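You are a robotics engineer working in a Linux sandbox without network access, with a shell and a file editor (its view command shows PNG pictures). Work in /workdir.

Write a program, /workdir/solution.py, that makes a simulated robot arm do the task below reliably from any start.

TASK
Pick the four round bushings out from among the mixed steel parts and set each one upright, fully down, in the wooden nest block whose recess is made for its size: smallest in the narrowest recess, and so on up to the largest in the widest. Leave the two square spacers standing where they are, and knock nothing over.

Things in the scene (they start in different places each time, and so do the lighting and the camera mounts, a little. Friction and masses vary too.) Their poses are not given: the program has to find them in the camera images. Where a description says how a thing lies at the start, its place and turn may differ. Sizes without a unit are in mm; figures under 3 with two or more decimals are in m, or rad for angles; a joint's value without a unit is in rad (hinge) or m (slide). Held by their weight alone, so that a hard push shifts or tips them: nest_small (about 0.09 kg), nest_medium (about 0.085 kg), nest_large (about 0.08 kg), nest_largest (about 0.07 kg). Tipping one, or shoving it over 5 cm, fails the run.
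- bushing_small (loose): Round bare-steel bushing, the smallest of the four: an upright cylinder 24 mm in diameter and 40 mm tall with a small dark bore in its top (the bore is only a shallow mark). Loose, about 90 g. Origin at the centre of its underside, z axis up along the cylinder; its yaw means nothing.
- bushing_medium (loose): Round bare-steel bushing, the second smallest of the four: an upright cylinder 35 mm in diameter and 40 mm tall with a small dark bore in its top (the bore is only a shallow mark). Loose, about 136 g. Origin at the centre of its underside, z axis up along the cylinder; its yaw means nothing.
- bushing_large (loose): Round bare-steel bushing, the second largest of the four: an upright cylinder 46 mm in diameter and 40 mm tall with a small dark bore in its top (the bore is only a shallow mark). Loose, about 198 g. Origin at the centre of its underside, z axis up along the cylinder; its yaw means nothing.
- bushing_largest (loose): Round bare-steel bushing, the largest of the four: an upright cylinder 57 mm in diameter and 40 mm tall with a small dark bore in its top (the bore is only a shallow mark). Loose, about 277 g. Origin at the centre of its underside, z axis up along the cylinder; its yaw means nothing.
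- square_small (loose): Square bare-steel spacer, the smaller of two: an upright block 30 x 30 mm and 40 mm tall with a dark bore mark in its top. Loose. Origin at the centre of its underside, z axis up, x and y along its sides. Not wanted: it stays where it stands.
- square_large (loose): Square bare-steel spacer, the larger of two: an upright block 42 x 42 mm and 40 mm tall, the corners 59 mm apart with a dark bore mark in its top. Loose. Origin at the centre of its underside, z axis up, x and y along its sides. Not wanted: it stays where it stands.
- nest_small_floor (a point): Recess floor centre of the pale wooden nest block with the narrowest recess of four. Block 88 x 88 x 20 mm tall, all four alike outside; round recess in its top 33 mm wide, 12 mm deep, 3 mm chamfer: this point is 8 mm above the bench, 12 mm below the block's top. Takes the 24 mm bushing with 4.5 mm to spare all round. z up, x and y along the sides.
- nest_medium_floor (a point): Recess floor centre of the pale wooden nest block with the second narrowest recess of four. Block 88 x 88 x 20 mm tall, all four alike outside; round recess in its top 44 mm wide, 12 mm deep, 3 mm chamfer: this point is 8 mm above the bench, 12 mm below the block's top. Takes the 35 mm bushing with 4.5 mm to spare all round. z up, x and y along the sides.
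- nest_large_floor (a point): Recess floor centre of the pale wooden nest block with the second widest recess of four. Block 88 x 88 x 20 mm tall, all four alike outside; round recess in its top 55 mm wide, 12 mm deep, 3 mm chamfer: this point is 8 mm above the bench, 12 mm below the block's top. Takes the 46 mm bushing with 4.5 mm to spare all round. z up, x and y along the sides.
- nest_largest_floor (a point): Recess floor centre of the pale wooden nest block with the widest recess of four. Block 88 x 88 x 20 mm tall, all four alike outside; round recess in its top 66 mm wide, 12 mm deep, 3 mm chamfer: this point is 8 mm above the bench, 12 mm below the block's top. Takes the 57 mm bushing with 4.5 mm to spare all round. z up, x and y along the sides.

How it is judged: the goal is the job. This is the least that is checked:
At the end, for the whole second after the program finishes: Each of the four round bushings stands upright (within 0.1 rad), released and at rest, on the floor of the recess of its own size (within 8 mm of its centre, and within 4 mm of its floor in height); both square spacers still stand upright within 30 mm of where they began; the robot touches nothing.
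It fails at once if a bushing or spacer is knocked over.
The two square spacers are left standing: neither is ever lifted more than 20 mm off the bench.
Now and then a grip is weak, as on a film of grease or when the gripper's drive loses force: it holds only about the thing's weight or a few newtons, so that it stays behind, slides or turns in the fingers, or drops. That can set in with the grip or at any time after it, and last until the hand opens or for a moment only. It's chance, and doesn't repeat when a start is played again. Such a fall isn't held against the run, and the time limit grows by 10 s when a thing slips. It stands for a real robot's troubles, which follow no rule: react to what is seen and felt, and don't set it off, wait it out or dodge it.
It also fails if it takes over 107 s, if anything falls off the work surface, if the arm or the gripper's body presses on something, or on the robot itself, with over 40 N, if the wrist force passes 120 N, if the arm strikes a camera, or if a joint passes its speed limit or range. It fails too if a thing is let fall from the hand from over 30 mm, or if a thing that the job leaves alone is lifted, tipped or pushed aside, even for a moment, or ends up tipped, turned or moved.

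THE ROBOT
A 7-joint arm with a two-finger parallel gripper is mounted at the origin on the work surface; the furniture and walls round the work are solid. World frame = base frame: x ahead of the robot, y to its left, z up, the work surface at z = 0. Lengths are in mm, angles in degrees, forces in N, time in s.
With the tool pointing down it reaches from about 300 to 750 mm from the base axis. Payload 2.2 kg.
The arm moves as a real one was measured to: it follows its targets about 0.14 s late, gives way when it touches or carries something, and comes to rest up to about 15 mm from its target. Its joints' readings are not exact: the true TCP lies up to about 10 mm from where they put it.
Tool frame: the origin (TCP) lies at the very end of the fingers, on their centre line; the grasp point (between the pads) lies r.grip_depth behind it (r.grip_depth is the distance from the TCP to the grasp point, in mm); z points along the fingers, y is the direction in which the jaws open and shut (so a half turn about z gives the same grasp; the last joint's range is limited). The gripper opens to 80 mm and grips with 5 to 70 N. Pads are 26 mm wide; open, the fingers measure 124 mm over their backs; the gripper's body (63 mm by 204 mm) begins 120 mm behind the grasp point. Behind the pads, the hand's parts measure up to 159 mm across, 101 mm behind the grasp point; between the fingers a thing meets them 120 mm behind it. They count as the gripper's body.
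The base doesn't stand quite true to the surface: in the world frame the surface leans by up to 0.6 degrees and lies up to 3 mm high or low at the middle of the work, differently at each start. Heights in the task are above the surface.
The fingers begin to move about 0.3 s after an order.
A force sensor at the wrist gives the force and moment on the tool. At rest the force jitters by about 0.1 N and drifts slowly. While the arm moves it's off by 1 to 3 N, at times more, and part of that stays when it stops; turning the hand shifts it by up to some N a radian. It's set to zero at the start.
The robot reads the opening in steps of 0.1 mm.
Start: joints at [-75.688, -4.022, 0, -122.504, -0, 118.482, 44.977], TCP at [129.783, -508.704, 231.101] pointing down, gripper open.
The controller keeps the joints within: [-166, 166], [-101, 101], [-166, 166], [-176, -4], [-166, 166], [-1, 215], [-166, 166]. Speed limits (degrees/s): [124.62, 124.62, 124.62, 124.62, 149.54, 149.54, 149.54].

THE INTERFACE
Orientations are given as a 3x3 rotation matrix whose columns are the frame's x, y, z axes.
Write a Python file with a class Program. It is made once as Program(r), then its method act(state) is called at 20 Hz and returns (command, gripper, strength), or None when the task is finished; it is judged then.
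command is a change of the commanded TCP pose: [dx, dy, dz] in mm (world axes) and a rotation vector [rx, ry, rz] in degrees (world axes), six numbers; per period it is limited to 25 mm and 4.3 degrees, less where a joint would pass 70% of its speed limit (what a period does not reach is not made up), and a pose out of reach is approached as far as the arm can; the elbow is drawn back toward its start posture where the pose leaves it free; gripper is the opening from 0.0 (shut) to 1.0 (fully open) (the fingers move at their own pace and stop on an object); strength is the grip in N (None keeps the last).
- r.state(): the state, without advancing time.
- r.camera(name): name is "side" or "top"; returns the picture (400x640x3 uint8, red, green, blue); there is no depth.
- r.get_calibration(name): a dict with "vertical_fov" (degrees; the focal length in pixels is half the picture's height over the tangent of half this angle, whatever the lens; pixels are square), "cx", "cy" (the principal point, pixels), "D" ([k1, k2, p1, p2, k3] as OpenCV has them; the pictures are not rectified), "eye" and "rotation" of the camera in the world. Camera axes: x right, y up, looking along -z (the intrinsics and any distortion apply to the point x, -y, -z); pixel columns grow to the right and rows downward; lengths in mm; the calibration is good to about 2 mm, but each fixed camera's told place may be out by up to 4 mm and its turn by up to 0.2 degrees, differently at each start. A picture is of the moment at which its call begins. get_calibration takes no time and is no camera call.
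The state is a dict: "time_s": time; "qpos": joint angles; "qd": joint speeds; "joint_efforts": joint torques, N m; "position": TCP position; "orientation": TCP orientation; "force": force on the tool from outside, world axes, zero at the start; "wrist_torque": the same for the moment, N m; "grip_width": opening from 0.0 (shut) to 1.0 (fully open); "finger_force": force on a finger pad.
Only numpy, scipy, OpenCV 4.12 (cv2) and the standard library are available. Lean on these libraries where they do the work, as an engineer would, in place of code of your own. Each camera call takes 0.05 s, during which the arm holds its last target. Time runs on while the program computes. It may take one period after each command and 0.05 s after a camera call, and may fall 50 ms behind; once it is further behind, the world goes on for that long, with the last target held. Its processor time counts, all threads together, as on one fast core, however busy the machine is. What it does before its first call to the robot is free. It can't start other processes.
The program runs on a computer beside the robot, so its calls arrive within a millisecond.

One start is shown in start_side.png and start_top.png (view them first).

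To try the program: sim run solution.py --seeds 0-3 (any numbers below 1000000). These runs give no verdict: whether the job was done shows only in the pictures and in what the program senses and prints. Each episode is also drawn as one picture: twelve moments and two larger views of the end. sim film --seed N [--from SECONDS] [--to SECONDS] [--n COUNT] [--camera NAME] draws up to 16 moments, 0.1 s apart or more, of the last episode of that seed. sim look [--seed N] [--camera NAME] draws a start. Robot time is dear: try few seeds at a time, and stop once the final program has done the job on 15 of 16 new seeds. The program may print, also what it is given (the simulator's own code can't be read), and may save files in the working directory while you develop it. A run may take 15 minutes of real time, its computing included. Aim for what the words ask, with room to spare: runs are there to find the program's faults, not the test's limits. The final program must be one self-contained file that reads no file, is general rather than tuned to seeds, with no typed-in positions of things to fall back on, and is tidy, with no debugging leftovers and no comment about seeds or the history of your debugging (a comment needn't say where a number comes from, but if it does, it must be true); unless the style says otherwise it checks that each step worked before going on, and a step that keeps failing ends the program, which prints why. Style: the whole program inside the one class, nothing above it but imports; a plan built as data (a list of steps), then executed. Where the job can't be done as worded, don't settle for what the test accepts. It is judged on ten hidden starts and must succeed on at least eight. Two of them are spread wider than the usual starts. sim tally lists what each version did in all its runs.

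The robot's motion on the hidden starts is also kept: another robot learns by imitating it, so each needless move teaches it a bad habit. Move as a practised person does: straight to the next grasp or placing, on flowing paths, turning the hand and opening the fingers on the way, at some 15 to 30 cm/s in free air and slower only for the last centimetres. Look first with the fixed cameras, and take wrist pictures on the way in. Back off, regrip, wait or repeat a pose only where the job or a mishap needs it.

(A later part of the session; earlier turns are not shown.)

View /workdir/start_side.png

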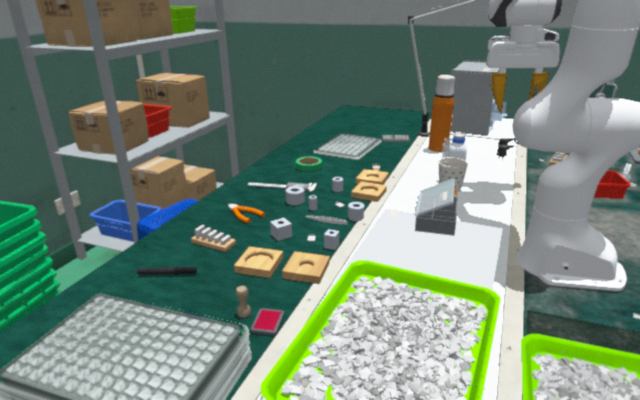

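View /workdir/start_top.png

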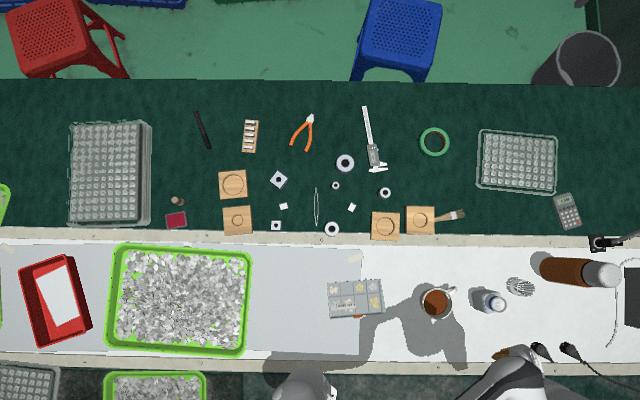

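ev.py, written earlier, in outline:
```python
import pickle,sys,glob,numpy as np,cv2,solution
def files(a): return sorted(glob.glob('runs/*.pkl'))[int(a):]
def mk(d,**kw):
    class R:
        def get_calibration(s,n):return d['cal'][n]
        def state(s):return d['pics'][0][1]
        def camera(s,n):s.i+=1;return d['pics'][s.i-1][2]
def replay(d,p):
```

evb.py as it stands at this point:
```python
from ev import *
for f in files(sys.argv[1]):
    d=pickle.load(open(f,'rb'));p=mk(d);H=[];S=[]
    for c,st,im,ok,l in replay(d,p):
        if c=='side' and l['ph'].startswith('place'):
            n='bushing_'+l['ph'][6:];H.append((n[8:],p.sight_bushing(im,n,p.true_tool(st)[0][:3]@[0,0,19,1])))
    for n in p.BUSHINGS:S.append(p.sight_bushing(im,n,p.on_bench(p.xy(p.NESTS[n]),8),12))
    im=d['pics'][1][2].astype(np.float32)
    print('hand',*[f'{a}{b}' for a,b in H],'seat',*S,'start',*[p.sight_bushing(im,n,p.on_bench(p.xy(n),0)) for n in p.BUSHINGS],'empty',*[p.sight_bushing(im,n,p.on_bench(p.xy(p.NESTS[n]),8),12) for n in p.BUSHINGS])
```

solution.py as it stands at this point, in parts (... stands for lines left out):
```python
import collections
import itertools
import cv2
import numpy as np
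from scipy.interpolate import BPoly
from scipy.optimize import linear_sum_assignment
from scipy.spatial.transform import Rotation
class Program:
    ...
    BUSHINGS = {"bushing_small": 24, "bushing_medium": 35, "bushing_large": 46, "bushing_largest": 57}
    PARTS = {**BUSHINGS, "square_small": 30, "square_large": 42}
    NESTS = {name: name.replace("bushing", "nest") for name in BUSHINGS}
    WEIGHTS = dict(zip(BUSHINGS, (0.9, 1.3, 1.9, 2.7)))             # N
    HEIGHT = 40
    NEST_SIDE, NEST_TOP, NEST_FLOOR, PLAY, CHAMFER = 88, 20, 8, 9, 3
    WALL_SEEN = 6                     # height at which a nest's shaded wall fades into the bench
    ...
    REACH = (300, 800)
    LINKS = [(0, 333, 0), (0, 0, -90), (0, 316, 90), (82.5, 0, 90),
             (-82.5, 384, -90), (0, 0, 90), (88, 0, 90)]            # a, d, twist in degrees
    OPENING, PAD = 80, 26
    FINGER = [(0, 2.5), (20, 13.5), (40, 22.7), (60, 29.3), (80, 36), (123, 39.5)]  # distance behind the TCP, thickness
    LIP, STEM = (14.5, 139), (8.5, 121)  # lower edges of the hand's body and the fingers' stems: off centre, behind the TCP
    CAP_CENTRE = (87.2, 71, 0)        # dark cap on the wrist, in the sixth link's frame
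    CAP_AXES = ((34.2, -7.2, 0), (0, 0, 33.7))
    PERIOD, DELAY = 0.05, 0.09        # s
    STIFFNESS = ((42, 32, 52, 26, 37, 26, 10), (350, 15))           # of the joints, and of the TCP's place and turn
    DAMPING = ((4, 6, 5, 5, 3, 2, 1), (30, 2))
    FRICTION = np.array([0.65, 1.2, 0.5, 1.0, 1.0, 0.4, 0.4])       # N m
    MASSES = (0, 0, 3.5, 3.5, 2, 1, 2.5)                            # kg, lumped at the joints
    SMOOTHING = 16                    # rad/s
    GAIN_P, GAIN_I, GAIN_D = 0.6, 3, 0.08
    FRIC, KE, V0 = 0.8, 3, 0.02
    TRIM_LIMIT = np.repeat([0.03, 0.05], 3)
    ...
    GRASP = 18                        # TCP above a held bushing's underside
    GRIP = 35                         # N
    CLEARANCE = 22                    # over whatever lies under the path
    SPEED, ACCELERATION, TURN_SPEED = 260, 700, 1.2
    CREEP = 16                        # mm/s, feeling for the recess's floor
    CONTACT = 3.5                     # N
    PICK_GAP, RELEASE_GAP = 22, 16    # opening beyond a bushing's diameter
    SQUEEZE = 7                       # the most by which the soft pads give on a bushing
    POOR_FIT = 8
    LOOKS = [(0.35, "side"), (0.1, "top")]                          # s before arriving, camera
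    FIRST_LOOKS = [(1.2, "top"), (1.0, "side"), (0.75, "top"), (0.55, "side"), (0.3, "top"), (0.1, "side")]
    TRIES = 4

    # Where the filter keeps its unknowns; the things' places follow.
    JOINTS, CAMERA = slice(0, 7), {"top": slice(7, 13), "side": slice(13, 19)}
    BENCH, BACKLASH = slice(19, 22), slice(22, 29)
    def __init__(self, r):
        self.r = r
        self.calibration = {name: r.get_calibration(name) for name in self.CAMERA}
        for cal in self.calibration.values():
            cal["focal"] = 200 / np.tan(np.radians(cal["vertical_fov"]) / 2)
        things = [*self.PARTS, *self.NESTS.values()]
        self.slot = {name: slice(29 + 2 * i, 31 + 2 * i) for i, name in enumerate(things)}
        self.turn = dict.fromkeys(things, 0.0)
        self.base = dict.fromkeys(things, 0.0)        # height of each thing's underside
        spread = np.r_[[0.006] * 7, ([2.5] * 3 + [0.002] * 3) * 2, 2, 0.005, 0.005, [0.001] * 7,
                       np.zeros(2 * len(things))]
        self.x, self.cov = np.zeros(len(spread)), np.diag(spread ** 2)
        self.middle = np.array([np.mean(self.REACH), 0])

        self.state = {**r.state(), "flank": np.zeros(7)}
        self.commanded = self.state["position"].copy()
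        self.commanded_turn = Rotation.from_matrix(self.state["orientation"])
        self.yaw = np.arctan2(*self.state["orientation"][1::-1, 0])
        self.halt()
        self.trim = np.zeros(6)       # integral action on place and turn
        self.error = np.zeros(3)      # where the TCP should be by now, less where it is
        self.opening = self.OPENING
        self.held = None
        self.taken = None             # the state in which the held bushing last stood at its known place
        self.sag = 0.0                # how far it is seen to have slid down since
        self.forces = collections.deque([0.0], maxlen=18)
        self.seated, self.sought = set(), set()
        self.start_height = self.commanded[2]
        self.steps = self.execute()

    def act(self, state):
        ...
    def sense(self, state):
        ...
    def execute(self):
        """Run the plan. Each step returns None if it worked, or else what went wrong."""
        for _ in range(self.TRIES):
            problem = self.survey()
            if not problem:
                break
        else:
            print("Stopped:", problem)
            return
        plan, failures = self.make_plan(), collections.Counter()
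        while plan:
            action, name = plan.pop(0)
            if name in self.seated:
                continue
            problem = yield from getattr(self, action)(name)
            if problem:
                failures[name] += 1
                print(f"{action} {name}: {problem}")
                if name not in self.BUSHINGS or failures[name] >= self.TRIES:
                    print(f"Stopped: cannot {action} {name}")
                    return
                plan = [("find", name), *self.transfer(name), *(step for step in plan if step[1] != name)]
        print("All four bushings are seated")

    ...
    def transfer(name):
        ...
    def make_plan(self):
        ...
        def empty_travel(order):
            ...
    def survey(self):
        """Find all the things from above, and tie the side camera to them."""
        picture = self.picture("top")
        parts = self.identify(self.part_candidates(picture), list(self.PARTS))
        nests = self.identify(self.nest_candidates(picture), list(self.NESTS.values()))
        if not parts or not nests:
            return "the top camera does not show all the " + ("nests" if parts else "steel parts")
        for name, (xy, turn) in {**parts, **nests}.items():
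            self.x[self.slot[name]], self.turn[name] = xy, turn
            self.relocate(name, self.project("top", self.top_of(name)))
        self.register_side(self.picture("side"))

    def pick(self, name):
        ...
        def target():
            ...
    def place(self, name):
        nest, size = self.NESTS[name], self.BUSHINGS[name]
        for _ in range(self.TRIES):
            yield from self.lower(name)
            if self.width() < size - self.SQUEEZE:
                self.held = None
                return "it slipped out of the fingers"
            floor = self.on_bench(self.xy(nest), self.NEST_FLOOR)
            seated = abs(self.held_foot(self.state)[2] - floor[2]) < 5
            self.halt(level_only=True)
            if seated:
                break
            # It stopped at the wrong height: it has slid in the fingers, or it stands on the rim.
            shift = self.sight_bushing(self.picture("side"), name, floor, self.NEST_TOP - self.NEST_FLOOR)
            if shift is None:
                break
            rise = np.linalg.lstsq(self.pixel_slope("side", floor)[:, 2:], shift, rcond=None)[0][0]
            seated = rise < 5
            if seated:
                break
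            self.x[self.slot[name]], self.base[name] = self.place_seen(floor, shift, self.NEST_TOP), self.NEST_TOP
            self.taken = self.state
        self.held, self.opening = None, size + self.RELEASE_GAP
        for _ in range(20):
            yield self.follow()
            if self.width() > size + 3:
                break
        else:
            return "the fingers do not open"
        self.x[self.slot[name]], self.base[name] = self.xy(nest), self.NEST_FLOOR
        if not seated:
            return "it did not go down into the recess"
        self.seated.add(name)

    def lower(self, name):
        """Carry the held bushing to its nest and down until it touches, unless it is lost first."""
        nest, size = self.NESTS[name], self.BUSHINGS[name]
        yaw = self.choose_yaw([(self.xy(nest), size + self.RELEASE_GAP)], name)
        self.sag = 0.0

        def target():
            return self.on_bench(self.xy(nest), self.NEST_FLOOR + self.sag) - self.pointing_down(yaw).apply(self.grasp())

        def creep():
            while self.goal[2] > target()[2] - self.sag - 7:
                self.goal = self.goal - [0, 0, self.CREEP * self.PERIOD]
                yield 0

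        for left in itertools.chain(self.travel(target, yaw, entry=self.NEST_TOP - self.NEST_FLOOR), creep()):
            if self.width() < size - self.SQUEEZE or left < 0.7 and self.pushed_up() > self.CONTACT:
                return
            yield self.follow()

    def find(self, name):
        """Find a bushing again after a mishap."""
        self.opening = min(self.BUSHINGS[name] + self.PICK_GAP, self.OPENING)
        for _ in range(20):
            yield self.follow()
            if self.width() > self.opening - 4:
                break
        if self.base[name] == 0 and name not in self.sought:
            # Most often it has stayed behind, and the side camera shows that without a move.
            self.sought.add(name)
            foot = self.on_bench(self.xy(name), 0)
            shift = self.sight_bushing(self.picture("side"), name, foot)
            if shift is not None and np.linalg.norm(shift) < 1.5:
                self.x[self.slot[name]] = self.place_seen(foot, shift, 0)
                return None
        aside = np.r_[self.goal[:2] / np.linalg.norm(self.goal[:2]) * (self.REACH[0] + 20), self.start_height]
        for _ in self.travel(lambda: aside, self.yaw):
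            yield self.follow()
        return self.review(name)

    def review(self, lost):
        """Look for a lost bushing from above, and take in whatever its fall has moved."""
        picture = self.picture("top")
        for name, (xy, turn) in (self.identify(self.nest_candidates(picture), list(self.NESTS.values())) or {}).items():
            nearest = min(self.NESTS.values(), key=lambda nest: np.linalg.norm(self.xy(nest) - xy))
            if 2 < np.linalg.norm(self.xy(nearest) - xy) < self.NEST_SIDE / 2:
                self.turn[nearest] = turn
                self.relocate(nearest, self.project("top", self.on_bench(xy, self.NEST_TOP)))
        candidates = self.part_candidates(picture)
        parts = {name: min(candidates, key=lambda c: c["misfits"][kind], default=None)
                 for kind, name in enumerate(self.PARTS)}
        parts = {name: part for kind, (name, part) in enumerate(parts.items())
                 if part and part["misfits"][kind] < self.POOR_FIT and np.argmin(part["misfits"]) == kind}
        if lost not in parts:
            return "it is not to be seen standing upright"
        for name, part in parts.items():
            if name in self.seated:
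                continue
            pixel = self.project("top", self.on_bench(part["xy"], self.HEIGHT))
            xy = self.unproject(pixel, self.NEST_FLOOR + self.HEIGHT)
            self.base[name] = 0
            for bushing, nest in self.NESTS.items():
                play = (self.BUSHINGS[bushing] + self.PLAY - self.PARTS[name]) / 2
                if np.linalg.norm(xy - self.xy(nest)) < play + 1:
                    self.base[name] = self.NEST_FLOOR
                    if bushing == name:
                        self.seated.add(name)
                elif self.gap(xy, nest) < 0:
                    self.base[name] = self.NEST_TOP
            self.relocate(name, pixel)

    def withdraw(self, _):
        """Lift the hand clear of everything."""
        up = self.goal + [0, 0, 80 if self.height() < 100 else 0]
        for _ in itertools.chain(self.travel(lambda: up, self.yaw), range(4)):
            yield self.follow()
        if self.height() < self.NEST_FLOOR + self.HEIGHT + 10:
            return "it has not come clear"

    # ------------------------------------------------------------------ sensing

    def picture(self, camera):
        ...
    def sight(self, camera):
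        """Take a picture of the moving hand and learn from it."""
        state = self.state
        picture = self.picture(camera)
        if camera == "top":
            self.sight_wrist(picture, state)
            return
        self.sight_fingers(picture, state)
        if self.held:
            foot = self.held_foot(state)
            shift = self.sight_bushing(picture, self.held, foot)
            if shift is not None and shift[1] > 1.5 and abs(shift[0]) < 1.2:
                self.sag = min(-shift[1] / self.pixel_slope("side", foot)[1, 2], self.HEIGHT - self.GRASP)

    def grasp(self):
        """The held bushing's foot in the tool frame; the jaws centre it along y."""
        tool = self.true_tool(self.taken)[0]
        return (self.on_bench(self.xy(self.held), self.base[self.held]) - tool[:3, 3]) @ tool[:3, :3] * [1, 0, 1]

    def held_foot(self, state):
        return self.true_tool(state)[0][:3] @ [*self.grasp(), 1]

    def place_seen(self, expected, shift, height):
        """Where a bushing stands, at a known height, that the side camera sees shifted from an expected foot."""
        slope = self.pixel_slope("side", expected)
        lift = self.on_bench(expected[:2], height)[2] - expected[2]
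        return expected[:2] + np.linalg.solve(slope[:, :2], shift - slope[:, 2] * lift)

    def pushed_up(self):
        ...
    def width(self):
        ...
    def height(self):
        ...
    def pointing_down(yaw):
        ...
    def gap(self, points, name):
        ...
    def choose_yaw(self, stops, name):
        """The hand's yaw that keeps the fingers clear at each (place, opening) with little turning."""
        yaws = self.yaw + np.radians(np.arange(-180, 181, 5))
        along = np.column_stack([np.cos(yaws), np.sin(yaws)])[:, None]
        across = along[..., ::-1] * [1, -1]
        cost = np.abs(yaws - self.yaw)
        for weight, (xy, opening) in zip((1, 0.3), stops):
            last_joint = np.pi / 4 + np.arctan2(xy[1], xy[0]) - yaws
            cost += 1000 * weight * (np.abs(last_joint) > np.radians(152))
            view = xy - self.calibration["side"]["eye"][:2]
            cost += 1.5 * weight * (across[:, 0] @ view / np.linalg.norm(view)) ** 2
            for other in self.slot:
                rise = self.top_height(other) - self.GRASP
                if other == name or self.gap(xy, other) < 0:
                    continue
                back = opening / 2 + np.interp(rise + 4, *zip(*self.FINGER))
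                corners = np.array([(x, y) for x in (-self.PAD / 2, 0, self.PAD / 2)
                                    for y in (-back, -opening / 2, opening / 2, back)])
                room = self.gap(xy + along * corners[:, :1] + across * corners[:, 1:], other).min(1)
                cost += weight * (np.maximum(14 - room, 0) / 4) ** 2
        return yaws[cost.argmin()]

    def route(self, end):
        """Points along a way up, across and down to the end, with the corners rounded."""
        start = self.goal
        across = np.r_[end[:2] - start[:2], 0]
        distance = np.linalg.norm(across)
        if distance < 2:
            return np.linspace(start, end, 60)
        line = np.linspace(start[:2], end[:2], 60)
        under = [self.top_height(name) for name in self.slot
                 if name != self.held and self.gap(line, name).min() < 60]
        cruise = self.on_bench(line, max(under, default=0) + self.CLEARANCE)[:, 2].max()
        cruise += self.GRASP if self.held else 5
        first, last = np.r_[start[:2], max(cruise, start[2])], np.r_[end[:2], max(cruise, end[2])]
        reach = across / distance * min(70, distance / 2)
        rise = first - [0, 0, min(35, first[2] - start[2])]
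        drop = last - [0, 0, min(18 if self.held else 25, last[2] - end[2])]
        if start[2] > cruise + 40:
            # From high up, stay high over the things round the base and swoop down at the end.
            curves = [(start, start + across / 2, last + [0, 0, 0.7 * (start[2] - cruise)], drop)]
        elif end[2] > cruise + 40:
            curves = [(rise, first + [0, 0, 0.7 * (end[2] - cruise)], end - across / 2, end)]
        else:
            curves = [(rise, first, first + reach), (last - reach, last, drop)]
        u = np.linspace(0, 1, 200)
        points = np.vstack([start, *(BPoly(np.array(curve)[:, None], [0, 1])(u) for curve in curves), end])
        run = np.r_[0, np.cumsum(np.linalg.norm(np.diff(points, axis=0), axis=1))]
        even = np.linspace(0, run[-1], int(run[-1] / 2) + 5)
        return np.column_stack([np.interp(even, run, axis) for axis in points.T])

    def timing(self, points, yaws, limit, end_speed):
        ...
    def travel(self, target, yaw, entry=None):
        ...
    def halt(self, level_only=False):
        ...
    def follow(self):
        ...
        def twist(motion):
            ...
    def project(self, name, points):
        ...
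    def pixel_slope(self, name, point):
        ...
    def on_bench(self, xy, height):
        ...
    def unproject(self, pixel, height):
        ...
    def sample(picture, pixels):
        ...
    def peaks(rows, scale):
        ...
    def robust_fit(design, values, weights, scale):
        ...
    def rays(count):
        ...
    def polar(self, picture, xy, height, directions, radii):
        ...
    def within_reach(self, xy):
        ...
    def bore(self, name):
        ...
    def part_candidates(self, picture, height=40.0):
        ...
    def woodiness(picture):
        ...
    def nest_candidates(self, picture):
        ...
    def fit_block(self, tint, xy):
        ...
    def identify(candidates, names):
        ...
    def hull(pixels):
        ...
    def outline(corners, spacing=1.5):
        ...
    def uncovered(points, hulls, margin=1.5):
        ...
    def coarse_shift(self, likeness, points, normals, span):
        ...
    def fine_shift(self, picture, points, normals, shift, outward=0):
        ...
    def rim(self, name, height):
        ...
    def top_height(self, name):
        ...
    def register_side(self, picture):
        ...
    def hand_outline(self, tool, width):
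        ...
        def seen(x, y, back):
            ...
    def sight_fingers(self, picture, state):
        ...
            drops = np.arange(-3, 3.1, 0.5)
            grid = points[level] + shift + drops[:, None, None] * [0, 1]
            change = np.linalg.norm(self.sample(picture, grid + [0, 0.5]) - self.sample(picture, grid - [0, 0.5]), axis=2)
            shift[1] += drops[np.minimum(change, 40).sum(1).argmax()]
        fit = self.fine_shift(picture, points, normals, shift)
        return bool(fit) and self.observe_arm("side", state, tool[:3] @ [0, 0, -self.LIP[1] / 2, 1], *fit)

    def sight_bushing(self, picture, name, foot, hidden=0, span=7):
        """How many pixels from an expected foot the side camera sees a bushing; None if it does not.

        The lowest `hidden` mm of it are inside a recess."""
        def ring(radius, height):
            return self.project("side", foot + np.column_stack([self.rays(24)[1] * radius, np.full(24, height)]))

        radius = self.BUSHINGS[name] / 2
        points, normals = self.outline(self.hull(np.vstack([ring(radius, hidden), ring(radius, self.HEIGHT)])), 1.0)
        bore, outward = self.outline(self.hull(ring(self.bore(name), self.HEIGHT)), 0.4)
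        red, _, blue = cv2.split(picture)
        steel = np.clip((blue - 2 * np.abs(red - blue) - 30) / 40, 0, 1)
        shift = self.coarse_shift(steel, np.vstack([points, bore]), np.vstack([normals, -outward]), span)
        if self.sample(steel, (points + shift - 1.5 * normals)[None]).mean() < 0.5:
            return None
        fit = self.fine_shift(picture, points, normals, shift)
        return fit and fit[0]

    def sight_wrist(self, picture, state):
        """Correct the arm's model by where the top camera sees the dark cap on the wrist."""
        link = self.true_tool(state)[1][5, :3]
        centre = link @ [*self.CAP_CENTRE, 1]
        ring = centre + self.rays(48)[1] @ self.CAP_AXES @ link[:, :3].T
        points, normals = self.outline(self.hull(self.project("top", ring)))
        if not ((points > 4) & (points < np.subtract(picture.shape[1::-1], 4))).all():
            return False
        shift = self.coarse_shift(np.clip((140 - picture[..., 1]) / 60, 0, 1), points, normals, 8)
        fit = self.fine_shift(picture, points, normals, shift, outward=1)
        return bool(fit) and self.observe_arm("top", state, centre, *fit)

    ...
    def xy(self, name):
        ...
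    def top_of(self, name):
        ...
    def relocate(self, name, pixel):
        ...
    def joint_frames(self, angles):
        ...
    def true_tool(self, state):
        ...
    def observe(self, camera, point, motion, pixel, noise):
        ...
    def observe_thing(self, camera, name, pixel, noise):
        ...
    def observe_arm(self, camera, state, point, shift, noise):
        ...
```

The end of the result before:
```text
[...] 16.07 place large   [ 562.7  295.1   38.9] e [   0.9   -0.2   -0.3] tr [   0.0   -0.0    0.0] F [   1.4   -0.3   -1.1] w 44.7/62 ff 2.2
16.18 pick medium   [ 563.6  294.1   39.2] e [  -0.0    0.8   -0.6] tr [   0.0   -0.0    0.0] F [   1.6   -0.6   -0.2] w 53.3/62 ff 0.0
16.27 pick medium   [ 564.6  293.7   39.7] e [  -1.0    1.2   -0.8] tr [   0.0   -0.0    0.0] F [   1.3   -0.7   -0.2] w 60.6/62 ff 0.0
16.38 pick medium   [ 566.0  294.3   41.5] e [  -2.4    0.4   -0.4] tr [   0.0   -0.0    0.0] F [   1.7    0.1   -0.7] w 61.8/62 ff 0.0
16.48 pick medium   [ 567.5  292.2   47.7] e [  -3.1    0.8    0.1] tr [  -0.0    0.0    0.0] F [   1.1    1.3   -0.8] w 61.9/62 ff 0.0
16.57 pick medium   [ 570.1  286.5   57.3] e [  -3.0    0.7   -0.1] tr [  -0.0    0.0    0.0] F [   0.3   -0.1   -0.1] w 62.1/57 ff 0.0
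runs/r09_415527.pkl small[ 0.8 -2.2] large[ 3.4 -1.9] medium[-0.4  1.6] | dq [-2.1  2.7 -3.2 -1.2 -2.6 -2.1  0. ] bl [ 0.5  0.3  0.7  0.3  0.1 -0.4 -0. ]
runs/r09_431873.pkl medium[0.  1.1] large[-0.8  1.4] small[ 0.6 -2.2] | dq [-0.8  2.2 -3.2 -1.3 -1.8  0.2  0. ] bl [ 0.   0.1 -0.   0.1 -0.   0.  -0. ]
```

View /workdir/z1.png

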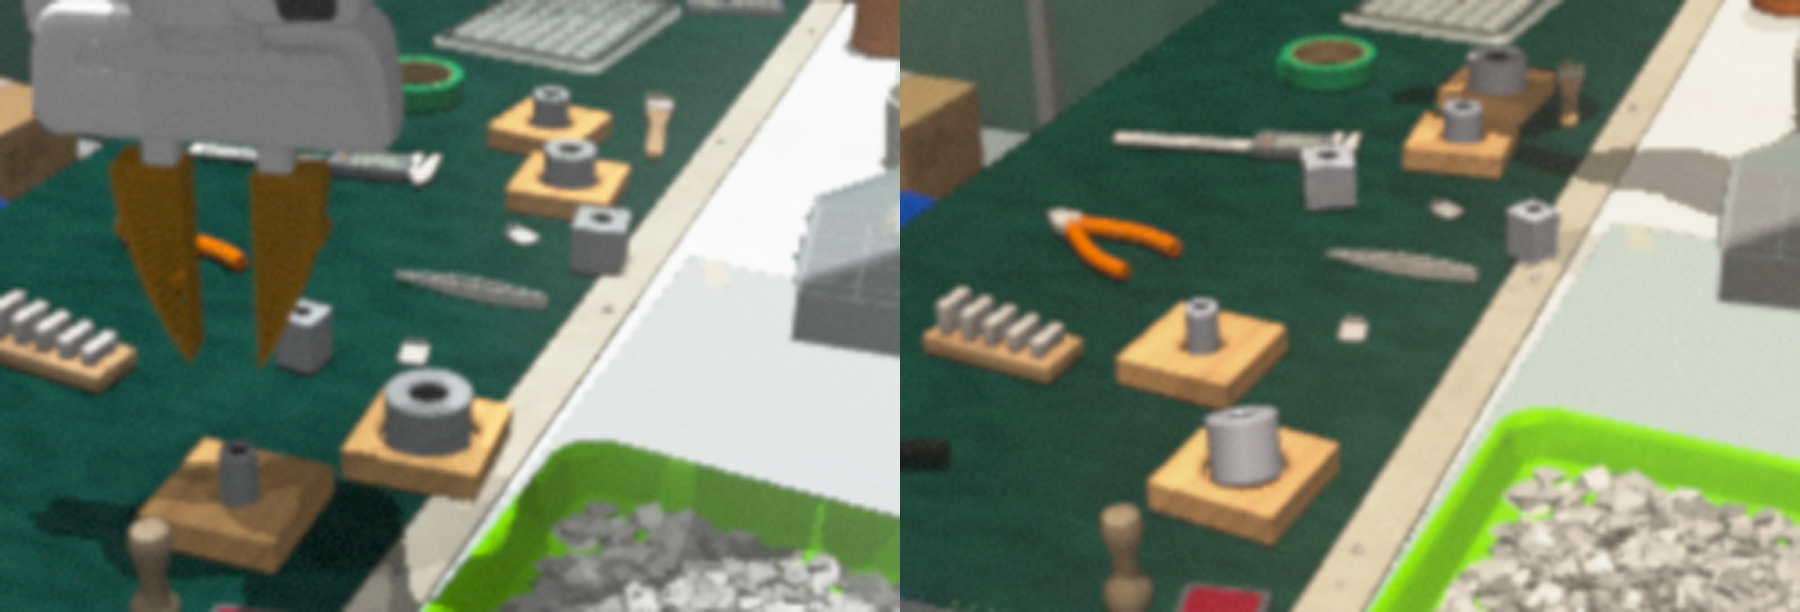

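```bash
cd /workdir; python3 - <<'E'
s=open('solution.py').read()
def rep(a,b):
    global s
    assert a in s,a
    s=s.replace(a,b)
a=s.index('    def sight_bushing');b=s.index('    def sight_wrist')
s=s[:a]+'''    def sight_bushing(self, picture, name, foot):
        """How many pixels from an expected foot the side camera sees a bushing; None if it does not.

        Only its top and sides count, as a recess may hide its lower end."""
        def ring(radius, height):
            return self.project("side", foot + np.column_stack([self.rays(24)[1] * radius, np.full(24, height)]))

        radius = self.BUSHINGS[name] / 2
        points, normals = self.outline(self.hull(np.vstack([ring(radius, 12), ring(radius, self.HEIGHT)])), 1.0)
        upper = normals[:, 1] < 0.4
        bore, outward = self.outline(self.hull(ring(self.bore(name), self.HEIGHT)), 0.6)
        points, normals = np.vstack([points[upper], bore]), np.vstack([normals[upper], -outward])
        red, _, blue = cv2.split(picture)
        steel = np.clip(blue - 1.5 * np.abs(red - blue), 0, 130)
        shift = self.coarse_shift(steel, points, normals, 7)
        if np.median(self.sample(steel, (points + shift - 1.2 * normals)[None])) < 45:
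            return None
        fit = self.fine_shift(picture, points, normals, shift)
        return fit and fit[0]

'''+s[b:]
rep('''            shift = self.sight_bushing(self.picture("side"), name, floor, self.NEST_TOP - self.NEST_FLOOR)
            if shift is None:
                break
            rise = np.linalg.lstsq(self.pixel_slope("side", floor)[:, 2:], shift, rcond=None)[0][0]
            seated = rise < 5
            if seated:
                break
''','''            shift = self.sight_bushing(self.picture("side"), name, floor)
            if shift is None or self.rise(floor, shift) < 5:
                break
''')
rep('''            return "it did not go down into the recess"''','''            return "it touched down at the wrong height"''')
rep('''    def place_seen''','''    def rise(self, expected, shift):
        """The height above an expected foot that a shift in the side picture amounts to."""
        return shift[1] / self.pixel_slope("side", expected)[1, 2]

    def place_seen''')
rep('''min(-shift[1] / self.pixel_slope("side", foot)[1, 2], self.HEIGHT - self.GRASP)''','''min(4 - self.rise(foot, shift), self.HEIGHT - self.GRASP)''')
rep('''            if self.width() < size - self.SQUEEZE or left < 0.7 and self.pushed_up() > self.CONTACT:
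                return
''','''            if self.width() < size - self.SQUEEZE:
                return
            if left < 0.7:
                # Above the floor it takes a firmer push to stop, so that the chamfer can guide it in.
                early = self.held_foot(self.state)[2] - self.on_bench(self.xy(nest), self.NEST_FLOOR)[2] > self.DEPTH_SLACK
                if self.pushed_up() > self.CONTACT * (2.5 if early else 1):
                    return
''')
rep("floor[2]) < 5","floor[2]) < self.DEPTH_SLACK")
rep("    POOR_FIT = 8\n","    DEPTH_SLACK = 4.5                 # a touch-down this near the floor's height is on the floor\n    POOR_FIT = 8\n")
rep("maxlen=18","maxlen=40")
rep('''            problem = yield from getattr''','''            self.forces = collections.deque([self.state["force"][2]], maxlen=40)
            problem = yield from getattr''')
rep('''            shift = self.sight_bushing(self.picture("side"), name, foot)
            if shift is not None and np.linalg.norm(shift) < 1.5:
                self.x[self.slot[name]] = self.place_seen(foot, shift, 0)
                return None
''','''            then, now = (self.sight_bushing(p, name, foot) for p in (self.first_view, self.picture("side")))
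            if then is not None and now is not None and np.linalg.norm(now - then) < 0.8:
                self.x[self.slot[name]] = self.place_seen(foot, now - then, 0)
                return None
''')
rep('''        self.register_side(self.picture("side"))''','''        self.first_view = self.picture("side")
        self.register_side(self.first_view)''')
rep('''        self.seated, self.sought = set(), set()
''','''        self.seated, self.sought, self.leaning = set(), set(), set()
        self.first_view = None
''')
rep('''                    self.base[name] = self.NEST_FLOOR
                    if bushing == name:
                        self.seated.add(name)
''','''                    self.base[name] = self.NEST_FLOOR
''')
rep('''            self.relocate(name, pixel)
''','''            self.relocate(name, pixel)
        self.leaning.discard(lost)
        if self.base[lost]:
            # One that leans into a recess has its top between the heights of floor and rim.
            foot = self.on_bench(self.xy(lost), self.base[lost])
            shift = self.sight_bushing(self.picture("side"), lost, foot)
            if shift is not None and 2.5 < abs(self.rise(foot, shift)) < 12:
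                self.base[lost] += self.rise(foot, shift)
                self.leaning.add(lost)
            elif self.base[lost] == self.NEST_FLOOR and self.gap(self.xy(lost), self.NESTS[lost]) < 0:
                self.seated.add(lost)
''')
rep('''        cost = np.abs(yaws - self.yaw)
''','''        cost = np.abs(yaws - self.yaw)
        if name in self.leaning and not self.held:
            cost += 8 * np.cos(yaws - self.yaw) ** 2      # jaws from a new side set it straight
''')
rep("reach = across / distance * min(70, distance / 2)","reach = (last - first) / distance * min(70, distance / 2)")
open('solution.py','w').write(s)
E
cat > evb.py <<'E'
from ev import *
for f in files(sys.argv[1]):
    d=pickle.load(open(f,'rb'));off,_=offsets(d);p=mk(d);H=[];S=[]
    for c,st,im,ok,l in replay(d,p):
        if c=='side' and l['ph'].startswith('place'):
            n='bushing_'+l['ph'][6:];H.append((n[8:],p.sight_bushing(im,n,p.true_tool(st)[0][:3]@[0,0,19,1])))
    for n in p.BUSHINGS:
        ft=p.on_bench(p.xy(p.NESTS[n])+off.get(n[8:],0),8);sh=p.sight_bushing(im,n,ft);S.append(None if sh is None else round(p.rise(ft,sh),1))
    im=d['pics'][1][2].astype(np.float32)
    print(f[5:14],'hand',*[f'{b}' for a,b in H],'| rise',*S,'| start',*[p.sight_bushing(im,n,p.on_bench(p.xy(n),0)) for n in p.BUSHINGS],'| empty',*[p.sight_bushing(im,n,p.on_bench(p.xy(p.NESTS[n]),8)) for n in p.BUSHINGS])
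E
python3 evb.py 1
```

```text
179921767 hand [0.3 1.1] [-0.3  2.3] [0.6 2.8] [-0.3 -7.6] | rise 2.4 -1.7 -1.2 -1.2 | start [-0.1 -0.3] [-0.4  0.2] [-0.2  0. ] [0.  0.3] | empty None None None None
179921767 hand None [0.1 0.3] [ 0.3 -0.1] [-0.1  0.2] | rise 0.3 -0.9 0.0 0.1 | start [-0.  -0.8] [ 0.1 -0.3] [0.1 0.1] [0.  0.3] | empty None None None None
r03_41214 hand [ 0.1 -0.2] [-0.1 -0.3] None [0.4 0.2] | rise 0.1 3.1 0.9 -1.1 | start [-0.  -0.6] [-0.1 -0. ] None [0.1 0.1] | empty None None None None
r03_41552 hand None None [0.5 0.7] [-0.3  0.6] | rise 0.7 0.4 -0.9 -1.4 | start [ 0.  -0.6] [-0.   0.1] [-0.1  0.2] [-0.1  0.1] | empty None None None None
r03_43030 hand [-0.  -0.1] [-0.   0.5] [-0.9 -0.5] [0.5 0.4] | rise -0.1 -0.4 None -0.1 | start [ 0.  -0.6] [ 0.  -2.6] [0.1 0.2] [0.1 0.1] | empty None None None None
r03_43187 hand [ 0.  -6.3] [-0.6  0.5] [0.2 0.4] [0.  0.5] | rise -0.5 2.0 -0.2 -1.3 | start [ 0.1 -0.1] [-0.1  0.1] [-0.1  0.1] [-0.1  0.1] | empty None None None None
r05_41738 hand [-0.1  1. ] [0.1 0.5] [ 0.1 -0.1] [0.3 0.2] | rise -0.3 -0.5 -0.4 -0.6 | start [ 0.1 -0.2] [ 0.1 -0.1] [0.1 0. ] [-0.   0.2] | empty None None None None
r06_43367 hand [-0.   0.2] [0.3 0.7] [ 0.1 -1. ] [0.1 0.7] | rise -0.5 1.4 0.7 -1.1 | start [-0.1 -0.2] [0.  0.1] [-0.1  0.2] [0.  0.2] | empty None None None None
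r09_41552 hand [-0.4  0.3] [-0.1  1.2] [-0.3  0.7] [0.8 2.6] [0.4 2.9] [0.1 3.8] [0.1 3.9] [0.  0.3] | rise 0.6 0.3 None -1.5 | start [ 0.  -0.6] [-0.   0.1] [-0.1  0.2] [-0.   0.2] | empty None None None None
r09_43187 hand None [-0.8  0.5] [-2.3 -3.4] [0.1 4.2] [0.1 0.7] [0.3 1.2] [0.4 3.5] | rise -1.5 3.1 -0.2 -16.7 | start [-0.  -0.2] [-0.2  0.1] [-0.2  0.1] [-0.1  0.1] | empty None None None None
```

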